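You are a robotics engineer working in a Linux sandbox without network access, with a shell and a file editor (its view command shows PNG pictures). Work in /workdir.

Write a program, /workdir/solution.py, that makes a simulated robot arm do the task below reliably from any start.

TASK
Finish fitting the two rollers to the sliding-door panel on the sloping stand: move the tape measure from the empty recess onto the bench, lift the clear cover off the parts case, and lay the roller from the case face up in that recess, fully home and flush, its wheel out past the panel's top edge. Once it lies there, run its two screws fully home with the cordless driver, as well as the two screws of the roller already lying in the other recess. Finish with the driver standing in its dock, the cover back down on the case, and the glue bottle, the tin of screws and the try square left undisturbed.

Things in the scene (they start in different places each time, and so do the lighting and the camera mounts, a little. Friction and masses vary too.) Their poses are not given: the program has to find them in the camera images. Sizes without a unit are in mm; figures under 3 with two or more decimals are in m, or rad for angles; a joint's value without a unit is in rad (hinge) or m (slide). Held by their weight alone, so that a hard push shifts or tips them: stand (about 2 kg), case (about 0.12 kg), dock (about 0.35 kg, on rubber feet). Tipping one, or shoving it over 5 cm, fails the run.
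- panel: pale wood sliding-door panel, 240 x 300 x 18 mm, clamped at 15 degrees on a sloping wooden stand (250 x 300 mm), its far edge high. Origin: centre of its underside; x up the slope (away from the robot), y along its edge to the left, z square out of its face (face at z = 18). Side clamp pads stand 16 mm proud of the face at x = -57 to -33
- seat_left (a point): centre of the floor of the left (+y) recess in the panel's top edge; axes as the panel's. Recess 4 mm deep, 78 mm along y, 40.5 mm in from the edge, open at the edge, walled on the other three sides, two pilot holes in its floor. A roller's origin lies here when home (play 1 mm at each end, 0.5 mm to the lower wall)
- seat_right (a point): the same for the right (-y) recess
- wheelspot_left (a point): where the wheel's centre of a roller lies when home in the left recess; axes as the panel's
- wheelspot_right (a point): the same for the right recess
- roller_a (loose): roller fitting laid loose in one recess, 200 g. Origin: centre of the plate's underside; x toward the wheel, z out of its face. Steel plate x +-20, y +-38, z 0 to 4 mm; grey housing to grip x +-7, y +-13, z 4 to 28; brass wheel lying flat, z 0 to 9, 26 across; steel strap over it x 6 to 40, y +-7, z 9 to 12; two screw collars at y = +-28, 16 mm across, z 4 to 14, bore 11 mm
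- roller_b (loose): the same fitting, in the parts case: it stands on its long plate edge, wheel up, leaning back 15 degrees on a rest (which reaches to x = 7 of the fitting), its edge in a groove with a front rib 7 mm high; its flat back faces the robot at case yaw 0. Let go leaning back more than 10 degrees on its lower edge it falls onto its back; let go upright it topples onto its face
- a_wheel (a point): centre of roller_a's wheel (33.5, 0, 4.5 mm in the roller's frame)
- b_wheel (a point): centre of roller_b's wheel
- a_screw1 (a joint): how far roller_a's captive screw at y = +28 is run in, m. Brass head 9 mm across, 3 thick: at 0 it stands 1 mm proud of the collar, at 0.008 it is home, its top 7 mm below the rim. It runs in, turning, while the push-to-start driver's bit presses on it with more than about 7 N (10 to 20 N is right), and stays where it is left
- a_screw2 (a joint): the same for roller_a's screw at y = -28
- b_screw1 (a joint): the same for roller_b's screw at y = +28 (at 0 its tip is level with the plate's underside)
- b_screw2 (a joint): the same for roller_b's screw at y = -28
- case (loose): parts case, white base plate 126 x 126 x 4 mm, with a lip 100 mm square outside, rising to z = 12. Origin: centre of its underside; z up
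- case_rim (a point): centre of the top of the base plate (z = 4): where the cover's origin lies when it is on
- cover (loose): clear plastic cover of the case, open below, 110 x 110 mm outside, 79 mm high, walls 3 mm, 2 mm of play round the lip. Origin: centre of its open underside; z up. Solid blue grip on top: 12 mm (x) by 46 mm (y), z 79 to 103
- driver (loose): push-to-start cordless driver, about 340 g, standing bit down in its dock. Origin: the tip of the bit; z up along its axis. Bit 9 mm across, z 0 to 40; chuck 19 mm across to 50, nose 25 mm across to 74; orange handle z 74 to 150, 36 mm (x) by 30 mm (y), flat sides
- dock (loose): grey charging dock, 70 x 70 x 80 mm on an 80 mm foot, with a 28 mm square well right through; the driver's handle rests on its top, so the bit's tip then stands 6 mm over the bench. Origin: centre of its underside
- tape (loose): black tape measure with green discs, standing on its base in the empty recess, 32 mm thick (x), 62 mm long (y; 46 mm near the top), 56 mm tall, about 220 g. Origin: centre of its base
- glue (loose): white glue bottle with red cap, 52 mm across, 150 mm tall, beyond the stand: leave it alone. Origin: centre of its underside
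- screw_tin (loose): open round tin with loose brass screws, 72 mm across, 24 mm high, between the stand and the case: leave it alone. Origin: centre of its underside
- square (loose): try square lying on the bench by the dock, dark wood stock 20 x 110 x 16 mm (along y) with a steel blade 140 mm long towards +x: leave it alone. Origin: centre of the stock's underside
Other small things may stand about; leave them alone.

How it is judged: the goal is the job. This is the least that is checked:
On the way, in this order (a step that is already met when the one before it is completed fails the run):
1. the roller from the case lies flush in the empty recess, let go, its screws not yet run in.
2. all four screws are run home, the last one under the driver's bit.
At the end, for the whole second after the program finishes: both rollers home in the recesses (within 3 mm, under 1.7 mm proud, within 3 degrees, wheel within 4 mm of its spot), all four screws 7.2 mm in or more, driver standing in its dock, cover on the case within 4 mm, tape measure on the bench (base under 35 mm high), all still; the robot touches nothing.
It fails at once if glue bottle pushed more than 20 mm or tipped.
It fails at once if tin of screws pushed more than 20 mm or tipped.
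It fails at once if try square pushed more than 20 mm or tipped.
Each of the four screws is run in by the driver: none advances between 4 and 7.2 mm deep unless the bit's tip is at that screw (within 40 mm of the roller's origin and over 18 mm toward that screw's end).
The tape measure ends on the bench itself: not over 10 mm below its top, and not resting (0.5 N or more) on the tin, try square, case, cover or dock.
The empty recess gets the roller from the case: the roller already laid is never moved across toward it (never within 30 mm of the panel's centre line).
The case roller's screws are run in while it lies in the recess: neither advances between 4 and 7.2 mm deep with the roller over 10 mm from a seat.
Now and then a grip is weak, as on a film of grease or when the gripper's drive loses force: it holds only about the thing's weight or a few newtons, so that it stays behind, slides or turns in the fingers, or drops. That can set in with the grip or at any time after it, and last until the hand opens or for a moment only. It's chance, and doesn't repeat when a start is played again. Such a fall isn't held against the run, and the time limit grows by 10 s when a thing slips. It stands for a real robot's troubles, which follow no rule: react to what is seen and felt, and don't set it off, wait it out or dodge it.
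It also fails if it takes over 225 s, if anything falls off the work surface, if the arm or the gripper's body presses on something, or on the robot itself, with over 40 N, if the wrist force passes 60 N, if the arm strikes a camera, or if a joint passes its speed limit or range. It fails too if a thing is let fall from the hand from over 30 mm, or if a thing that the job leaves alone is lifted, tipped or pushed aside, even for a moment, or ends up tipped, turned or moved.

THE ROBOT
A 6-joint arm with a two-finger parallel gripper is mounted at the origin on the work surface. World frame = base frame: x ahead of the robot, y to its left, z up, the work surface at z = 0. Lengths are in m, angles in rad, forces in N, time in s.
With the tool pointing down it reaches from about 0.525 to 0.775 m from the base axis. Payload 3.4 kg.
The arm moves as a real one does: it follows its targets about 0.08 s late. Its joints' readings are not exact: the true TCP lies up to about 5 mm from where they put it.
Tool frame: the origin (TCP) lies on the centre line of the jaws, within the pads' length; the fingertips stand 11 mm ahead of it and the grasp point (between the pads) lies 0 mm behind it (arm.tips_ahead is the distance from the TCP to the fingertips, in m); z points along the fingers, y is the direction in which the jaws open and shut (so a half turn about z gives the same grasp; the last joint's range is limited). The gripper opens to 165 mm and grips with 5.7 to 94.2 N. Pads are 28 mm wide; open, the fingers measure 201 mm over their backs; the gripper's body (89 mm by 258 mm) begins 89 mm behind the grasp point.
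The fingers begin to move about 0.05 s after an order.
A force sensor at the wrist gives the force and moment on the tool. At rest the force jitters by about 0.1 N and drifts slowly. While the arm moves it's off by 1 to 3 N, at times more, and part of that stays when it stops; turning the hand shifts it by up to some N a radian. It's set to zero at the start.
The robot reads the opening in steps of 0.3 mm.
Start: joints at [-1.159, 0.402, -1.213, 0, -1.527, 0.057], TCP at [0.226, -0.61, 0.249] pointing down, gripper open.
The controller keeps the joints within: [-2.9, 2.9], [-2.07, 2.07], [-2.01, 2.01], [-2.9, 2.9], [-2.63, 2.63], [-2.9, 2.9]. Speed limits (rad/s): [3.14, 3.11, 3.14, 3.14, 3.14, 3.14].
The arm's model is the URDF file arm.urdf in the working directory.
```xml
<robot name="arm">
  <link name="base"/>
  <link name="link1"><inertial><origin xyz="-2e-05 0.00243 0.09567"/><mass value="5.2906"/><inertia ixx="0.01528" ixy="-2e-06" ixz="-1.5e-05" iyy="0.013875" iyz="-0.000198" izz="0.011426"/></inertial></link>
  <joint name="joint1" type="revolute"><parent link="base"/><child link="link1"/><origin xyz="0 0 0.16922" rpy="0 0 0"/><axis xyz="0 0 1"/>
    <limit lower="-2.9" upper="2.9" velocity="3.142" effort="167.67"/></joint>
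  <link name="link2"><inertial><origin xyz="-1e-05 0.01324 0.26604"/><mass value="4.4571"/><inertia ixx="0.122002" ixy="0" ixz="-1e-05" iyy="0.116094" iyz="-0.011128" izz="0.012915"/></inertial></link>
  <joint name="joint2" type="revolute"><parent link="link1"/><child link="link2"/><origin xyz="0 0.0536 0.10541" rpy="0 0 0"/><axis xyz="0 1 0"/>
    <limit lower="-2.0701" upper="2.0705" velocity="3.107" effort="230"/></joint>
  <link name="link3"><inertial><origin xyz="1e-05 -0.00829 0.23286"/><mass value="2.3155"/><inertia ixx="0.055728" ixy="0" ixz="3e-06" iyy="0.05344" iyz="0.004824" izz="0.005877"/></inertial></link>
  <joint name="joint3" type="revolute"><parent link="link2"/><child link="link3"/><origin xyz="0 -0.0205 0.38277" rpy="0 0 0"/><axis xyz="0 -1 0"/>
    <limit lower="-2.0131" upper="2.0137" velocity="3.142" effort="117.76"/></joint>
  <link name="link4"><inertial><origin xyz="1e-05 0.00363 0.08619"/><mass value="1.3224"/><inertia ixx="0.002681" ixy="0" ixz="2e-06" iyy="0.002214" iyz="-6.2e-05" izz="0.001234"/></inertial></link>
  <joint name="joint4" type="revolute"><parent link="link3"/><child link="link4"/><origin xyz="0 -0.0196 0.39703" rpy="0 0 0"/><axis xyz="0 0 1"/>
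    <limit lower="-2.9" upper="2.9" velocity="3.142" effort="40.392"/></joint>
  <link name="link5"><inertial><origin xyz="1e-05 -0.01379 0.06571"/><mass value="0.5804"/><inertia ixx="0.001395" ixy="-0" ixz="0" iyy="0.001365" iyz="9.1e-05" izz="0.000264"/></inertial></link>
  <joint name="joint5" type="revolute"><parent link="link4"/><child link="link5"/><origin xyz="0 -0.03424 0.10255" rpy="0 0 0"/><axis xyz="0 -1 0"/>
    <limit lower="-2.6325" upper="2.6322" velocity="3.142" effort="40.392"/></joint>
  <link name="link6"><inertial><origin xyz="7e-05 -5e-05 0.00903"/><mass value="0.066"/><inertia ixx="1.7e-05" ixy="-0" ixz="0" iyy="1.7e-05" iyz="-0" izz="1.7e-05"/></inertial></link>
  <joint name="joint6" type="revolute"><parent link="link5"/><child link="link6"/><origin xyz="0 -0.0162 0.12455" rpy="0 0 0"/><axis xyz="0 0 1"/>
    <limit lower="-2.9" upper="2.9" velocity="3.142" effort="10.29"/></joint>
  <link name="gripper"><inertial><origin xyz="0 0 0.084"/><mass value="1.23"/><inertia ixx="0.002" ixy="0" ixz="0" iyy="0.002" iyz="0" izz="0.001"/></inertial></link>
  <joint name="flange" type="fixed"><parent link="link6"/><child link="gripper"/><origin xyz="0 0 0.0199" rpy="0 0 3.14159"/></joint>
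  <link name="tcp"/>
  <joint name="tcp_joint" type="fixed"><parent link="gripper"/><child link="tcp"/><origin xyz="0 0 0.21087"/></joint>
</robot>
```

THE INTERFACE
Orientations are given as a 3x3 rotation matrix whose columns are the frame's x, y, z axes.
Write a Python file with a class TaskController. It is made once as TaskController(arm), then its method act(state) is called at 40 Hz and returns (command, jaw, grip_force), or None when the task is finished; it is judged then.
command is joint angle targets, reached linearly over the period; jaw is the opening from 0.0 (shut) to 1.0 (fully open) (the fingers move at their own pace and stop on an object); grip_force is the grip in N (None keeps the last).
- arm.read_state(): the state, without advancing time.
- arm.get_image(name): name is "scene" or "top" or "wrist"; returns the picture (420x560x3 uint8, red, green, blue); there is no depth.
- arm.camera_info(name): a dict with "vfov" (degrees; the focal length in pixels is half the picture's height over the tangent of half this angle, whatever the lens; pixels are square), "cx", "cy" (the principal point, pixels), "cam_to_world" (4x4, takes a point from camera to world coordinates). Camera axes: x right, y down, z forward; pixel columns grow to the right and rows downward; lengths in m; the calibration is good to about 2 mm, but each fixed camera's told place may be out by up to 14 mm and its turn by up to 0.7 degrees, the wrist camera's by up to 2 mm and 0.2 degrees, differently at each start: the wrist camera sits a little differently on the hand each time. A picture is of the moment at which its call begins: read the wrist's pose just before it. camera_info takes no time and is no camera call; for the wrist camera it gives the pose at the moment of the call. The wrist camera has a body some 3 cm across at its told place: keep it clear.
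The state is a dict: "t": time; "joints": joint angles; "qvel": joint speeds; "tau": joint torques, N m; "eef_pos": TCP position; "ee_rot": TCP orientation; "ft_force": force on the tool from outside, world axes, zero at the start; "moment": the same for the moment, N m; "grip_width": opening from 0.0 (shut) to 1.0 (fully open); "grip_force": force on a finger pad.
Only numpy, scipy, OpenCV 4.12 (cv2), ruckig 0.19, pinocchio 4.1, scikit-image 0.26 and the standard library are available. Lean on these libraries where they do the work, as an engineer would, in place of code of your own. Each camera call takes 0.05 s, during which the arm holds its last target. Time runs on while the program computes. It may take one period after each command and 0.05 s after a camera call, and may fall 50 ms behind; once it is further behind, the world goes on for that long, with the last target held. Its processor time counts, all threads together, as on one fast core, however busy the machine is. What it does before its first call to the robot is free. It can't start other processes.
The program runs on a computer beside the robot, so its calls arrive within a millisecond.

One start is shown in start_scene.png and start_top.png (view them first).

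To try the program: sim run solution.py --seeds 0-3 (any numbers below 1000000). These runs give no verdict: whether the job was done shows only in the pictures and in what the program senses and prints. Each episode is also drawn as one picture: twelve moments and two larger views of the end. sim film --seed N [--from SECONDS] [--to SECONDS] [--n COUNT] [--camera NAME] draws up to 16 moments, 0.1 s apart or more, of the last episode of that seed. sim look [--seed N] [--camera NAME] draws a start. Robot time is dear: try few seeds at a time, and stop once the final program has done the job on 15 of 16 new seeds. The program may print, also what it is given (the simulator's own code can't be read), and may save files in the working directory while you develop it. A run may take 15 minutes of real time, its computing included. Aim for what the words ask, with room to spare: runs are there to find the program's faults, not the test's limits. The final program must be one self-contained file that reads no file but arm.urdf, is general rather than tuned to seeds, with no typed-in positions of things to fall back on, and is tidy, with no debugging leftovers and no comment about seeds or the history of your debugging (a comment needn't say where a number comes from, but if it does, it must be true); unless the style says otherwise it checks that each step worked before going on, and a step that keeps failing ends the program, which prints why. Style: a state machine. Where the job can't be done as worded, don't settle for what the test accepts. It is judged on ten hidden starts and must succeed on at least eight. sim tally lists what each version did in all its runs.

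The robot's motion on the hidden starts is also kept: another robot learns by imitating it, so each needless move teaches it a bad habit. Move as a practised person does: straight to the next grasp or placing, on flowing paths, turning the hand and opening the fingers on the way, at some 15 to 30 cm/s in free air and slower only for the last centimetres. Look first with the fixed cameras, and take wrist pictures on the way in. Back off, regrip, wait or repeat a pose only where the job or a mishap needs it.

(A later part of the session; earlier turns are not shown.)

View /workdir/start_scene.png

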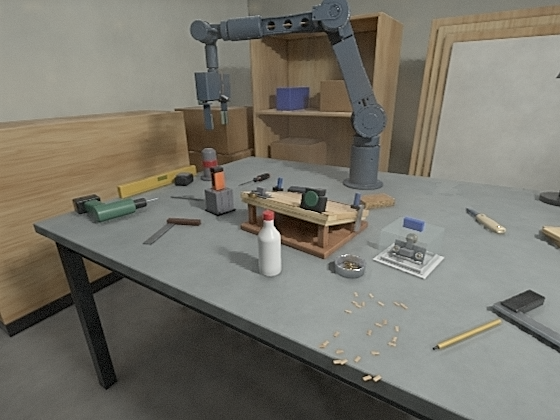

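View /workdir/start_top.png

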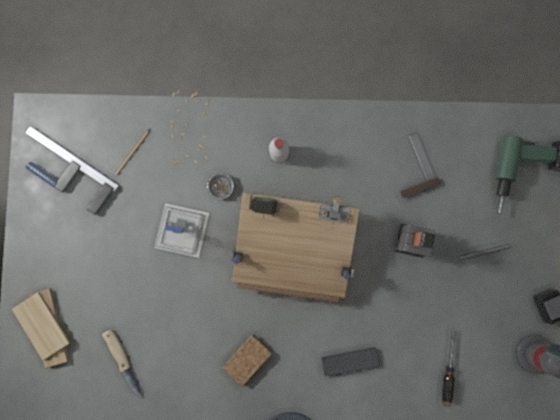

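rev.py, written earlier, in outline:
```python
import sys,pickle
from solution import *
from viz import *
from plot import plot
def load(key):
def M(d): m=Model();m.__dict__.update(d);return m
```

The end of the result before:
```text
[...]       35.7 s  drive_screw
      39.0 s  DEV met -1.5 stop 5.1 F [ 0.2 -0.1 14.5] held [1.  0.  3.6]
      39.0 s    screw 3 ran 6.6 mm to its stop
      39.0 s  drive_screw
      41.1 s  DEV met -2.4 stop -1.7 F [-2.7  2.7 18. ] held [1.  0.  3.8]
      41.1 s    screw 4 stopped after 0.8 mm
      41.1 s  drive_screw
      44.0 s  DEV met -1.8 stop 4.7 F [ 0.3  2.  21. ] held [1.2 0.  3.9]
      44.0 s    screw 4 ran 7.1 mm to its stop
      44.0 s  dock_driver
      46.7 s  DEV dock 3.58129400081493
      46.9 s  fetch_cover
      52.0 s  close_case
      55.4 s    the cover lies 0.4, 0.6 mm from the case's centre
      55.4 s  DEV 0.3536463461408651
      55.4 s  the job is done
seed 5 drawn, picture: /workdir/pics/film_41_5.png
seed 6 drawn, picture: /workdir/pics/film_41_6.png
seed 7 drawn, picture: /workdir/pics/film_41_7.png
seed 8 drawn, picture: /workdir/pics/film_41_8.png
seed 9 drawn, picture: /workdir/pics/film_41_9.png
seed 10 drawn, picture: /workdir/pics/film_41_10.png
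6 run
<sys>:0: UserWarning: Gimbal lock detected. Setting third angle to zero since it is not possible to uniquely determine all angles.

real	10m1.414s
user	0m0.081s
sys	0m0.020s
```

```bash
cd /workdir; cat > g.py <<'E'
from rev import *
# g.py out size key:names:t0:t1 ...
ims=[];sz=int(sys.argv[2])
for a in sys.argv[3:]:
    key,names,t0,t1=a.split(':');views,fits,tr,msgs=load(key);best={}
    for n,f in enumerate(fits):
        t=views[f[0]][4]['t']
        if (f[1] in names.split(',') or not names) and float(t0)<=t<=float(t1): best.setdefault((f[0],f[1]),[]).append(f)
    for F in best.values():
        i,name,m,G,(q,T),scr=max(F,key=lambda f:f[4][0]);v=mkview(views[i]);v.screens=[(M(a),b) for a,b in scr]
        print(key,'v%d t%.1f'%(i,v.t),name,len(F),round(F[0][4][0],2),round(q,2),show(T),'d',show(inverse(F[0][3])@T),'gf',round(views[i][4]['grip_force']))
        ims.append(overlay(v,[(M(m),T)],sz,20));cv2.putText(ims[-1],f'{key} {v.t:.1f} {name}',(5,18),0,.55,(0,255,255),2)
sheet(ims,sys.argv[1],1920//sz)
E
python3 g.py m0.png 384 518578:DRIVER,HANDLE,DOCK:24:50 524055:DRIVER,HANDLE,DOCK:24:38 499255:DRIVER,DOCK:44:46; python3 g.py m1.png 384 542207:COVER,COVER_GRIP,CASE:47:99; python3 rev.py 499255 t 43 53; cp m.png m2.png; python3 rev.py 518578 t 25 45
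```

View /workdir/m0.png

View /workdir/m1.png

View /workdir/m.png

```text
518578 v7 t25.1 DOCK 1 0.85 0.85 [ 558. -308.   -3.] [-0.   0.   6.3] d [-0.2  0.1 -3. ] [-0.   0.   0.5] gf 0
518578 v7 t25.1 HANDLE 1 0.68 0.68 [ 558.3 -309.4    3. ] [0.  0.  7.6] d [ 0.8 -0.8  0. ] [ 0.  -0.   1.3] gf 0
518578 v8 t29.2 DRIVER 7 0.46 0.58 [605.9 100.3 148.6] [  0.3 -10.8  -3.4] d [-7.5 -0.6  6.9] [ 0.1  4.2 -0. ] gf 89
518578 v9 t31.3 DRIVER 1 0.56 0.56 [ 557.5 -307.5  102.8] [0.  0.1 7.6] d [0.1 0.  0.5] [-0.  0.  0.] gf 89
518578 v9 t31.3 DOCK 1 0.86 0.86 [ 557.9 -307.7   -3. ] [-0.  0.  6.] d [-0.  -0.4 -0. ] [-0.   0.  -0.3] gf 89
518578 v10 t34.8 DOCK 1 0.88 0.88 [ 559.8 -306.7   -4.3] [-0.   0.   6.1] d [-0.5 -0.1 -1.3] [0.  0.  0.1] gf 0
518578 v10 t34.8 HANDLE 1 0.64 0.64 [ 559.5 -307.     1.7] [0.  0.  7.9] d [ 0.4 -0.3  0. ] [ 0.  -0.   0.5] gf 0
518578 v11 t38.9 DRIVER 7 0.5 0.65 [609.9 100.6 136. ] [  0.3 -11.   -3.4] d [-6.8 -0.5 -6.1] [ 0.  4. -0.] gf 90
518578 v12 t41.1 DRIVER 1 0.65 0.65 [ 559.4 -306.1  101.3] [0.  0.  7.9] d [0.2 0.  0.5] [-0.  0.  0.] gf 90
518578 v12 t41.1 DOCK 1 0.91 0.91 [ 559.8 -306.4   -4.3] [-0.   0.   5.8] d [ 0.1  0.3 -0. ] [-0.   0.  -0.3] gf 90
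518578 v13 t45.4 DOCK 1 0.86 0.86 [ 560.1 -306.3   -5.3] [-0.   0.   5.7] d [ 0.3  0.1 -1. ] [-0.   0.  -0.1] gf 0
518578 v13 t45.4 HANDLE 1 0.68 0.68 [ 559.6 -306.4    0.7] [0.  0.  8.5] d [ 0.8 -0.7  0. ] [ 0. -0.  1.] gf 0
518578 v14 t49.5 DRIVER 1 0.52 0.52 [614.9 101.5 142.4] [  0.2 -15.   -3.4] d [ 0.  -0.  -1.3] [ 0.  0. -0.] gf 90
524055 v7 t25.2 DOCK 1 0.75 0.75 [ 586.4 -302.2   -2.5] [ 0.  -0.  13.4] d [-0.5  0.1 -2.5] [-0.   0.   0.7] gf 0
524055 v7 t25.2 HANDLE 1 0.69 0.69 [ 586.5 -303.3    3.5] [ 0.  -0.  13.8] d [ 0.5 -0.4  0. ] [ 0.  -0.   0.3] gf 0
524055 v8 t29.1 DRIVER 7 0.47 0.59 [598.7  74.6 133.7] [  0.3 -11.6   3.4] d [-7.6 -0.4 -8.8] [ 0.1  3.6 -0. ] gf 90
524055 v9 t31.1 DRIVER 1 0.57 0.57 [ 585.6 -301.6  102.7] [ 0.1  0.1 13.8] d [0.1 0.  0.4] [-0. -0.  0.] gf 90
524055 v9 t31.1 DOCK 1 0.75 0.75 [ 586.3 -301.8   -2.5] [-0.  -0.  13.2] d [ 0.  -0.4 -0. ] [-0.   0.  -0.2] gf 90
524055 v10 t33.1 DOCK 1 0.81 0.81 [ 585.1 -302.    -4.8] [-0. -0. 13.] d [-0.4  0.  -2.4] [-0.   0.  -0.2] gf 0
524055 v10 t33.1 HANDLE 1 0.64 0.64 [ 585.1 -303.5    1.2] [-0.   0.  15.2] d [0.3 0.5 0. ] [ 0. -0. -2.] gf 0
524055 v11 t37.1 DRIVER 1 0.5 0.5 [604.   74.9 143.7] [  0.1 -15.2   3.4] d [-0.1 -0.  -0.7] [ 0. -0. -0.] gf 89
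499255 v12 t45.0 DRIVER 7 0.47 0.71 [ 514.5 -312.2   86.6] [ -0.   20.2 -15.2] d [-37.2   0.4 -17.1] [ 0. 20. -0.] gf 90
499255 v12 t45.0 DOCK 1 0.82 0.82 [ 551.7 -322.6   -0.5] [  0.   -0.  -16.2] d [ 0.  -0.5 -0. ] [-0. -0. -0.] gf 90
542207 v13 t50.4 COVER_GRIP 1 0.76 0.76 [499.  464.3  -1.3] [-0.  -0.  10.1] d [-0.1  0.3 -0. ] [-0.  -0.   0.4] gf 0
542207 v14 t52.9 CASE 1 0.87 0.87 [558.9 304.6  -1.3] [0.  0.  9.4] d [-0.7  0.1 -0. ] [ 0.  -0.   0.4] gf 50
542207 v15 t54.6 CASE 1 0.7 0.7 [559.  304.5  -1.3] [0.  0.  9.3] d [-0.7 -0.1 -0. ] [-0.   0.  -0.2] gf 0
542207 v15 t54.6 COVER_GRIP 1 0.75 0.75 [553.  303.3   2.7] [0.  0.  9.4] d [ 0.3 -0.3  0. ] [ 0.  -0.  -0.1] gf 0
542207 v17 t63.0 COVER 11 0.74 0.74 [559.4 305.    7.6] [ 0.1 -3.6  9.2] d [6.9 0.6 4.9] [ 0.1 -3.6 -0.3] gf 0
542207 v18 t64.1 COVER_GRIP 1 0.98 0.98 [554.1 303.6   7.8] [ 0.  -0.   9.4] d [ 0.3  0.2 -0. ] [ 0.  -0.   0.3] gf 0
542207 v19 t66.2 CASE 1 0.95 0.95 [551.2 303.4  -1.3] [0.  0.  9.1] d [ 0.5  0.1 -0. ] [-0.   0.  -0.1] gf 50
542207 v20 t68.0 CASE 1 0.71 0.71 [554.9 303.8  -1.3] [0.  0.  9.2] d [-0.4 -0.2 -0. ] [-0.   0.   0.1] gf 0
542207 v20 t68.0 COVER_GRIP 1 0.69 0.69 [550.2 303.    2.7] [0.  0.  9.2] d [ 0.2 -0.3  0. ] [ 0. -0.  0.] gf 0
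542207 v22 t76.4 COVER 11 0.73 0.73 [557.5 304.9   5.7] [ 0.2 -4.4  8.8] d [7.2 0.7 3. ] [ 0.2 -4.4 -0.4] gf 0
542207 v23 t77.3 COVER_GRIP 1 0.79 0.79 [551.1 303.2   5.7] [ 0.  -0.   8.8] d [ 0.6 -0.1  0. ] [ 0. -0.  0.] gf 0
542207 v24 t79.4 CASE 1 0.77 0.77 [559.1 304.6  -1.3] [0.  0.  9.2] d [-0.6  0.2 -0. ] [-0.  0. -0.] gf 50
542207 v25 t81.3 CASE 1 0.74 0.74 [559.3 304.6  -1.3] [0.  0.  9.3] d [-0.7 -0.  -0. ] [-0.   0.   0.1] gf 0
542207 v25 t81.3 COVER_GRIP 1 0.83 0.83 [567.9 306.4   2.7] [0.  0.  9.7] d [ 0.3 -0.2 -0. ] [-0.   0.   0.5] gf 0
542207 v27 t89.2 COVER 11 0.69 0.69 [568.8 299.    0.7] [0.1 0.4 9.4] d [-0.4  0.9 -2.1] [0.1 0.4 0.2] gf 0
542207 v28 t90.5 COVER_GRIP 1 0.77 0.77 [567.3 306.3   0.7] [0.  0.  9.4] d [ 0.4 -0.  -0. ] [0. 0. 0.] gf 0
542207 v29 t92.5 CASE 1 0.81 0.81 [567.3 306.   -1.3] [0.  0.  9.2] d [-0.1  0.1 -0. ] [-0.  -0.  -0.1] gf 50
542207 v30 t94.7 CASE 1 1.0 1.0 [567.2 306.   -1.3] [0.  0.  9.3] d [ 0.7 -0.   0. ] [0.  0.  0.1] gf 0
542207 v30 t94.7 COVER_GRIP 1 0.76 0.76 [567.8 306.4   2.7] [0.  0.  9.8] d [-0.1  0.3 -0. ] [-0.   0.   0.6] gf 0
```

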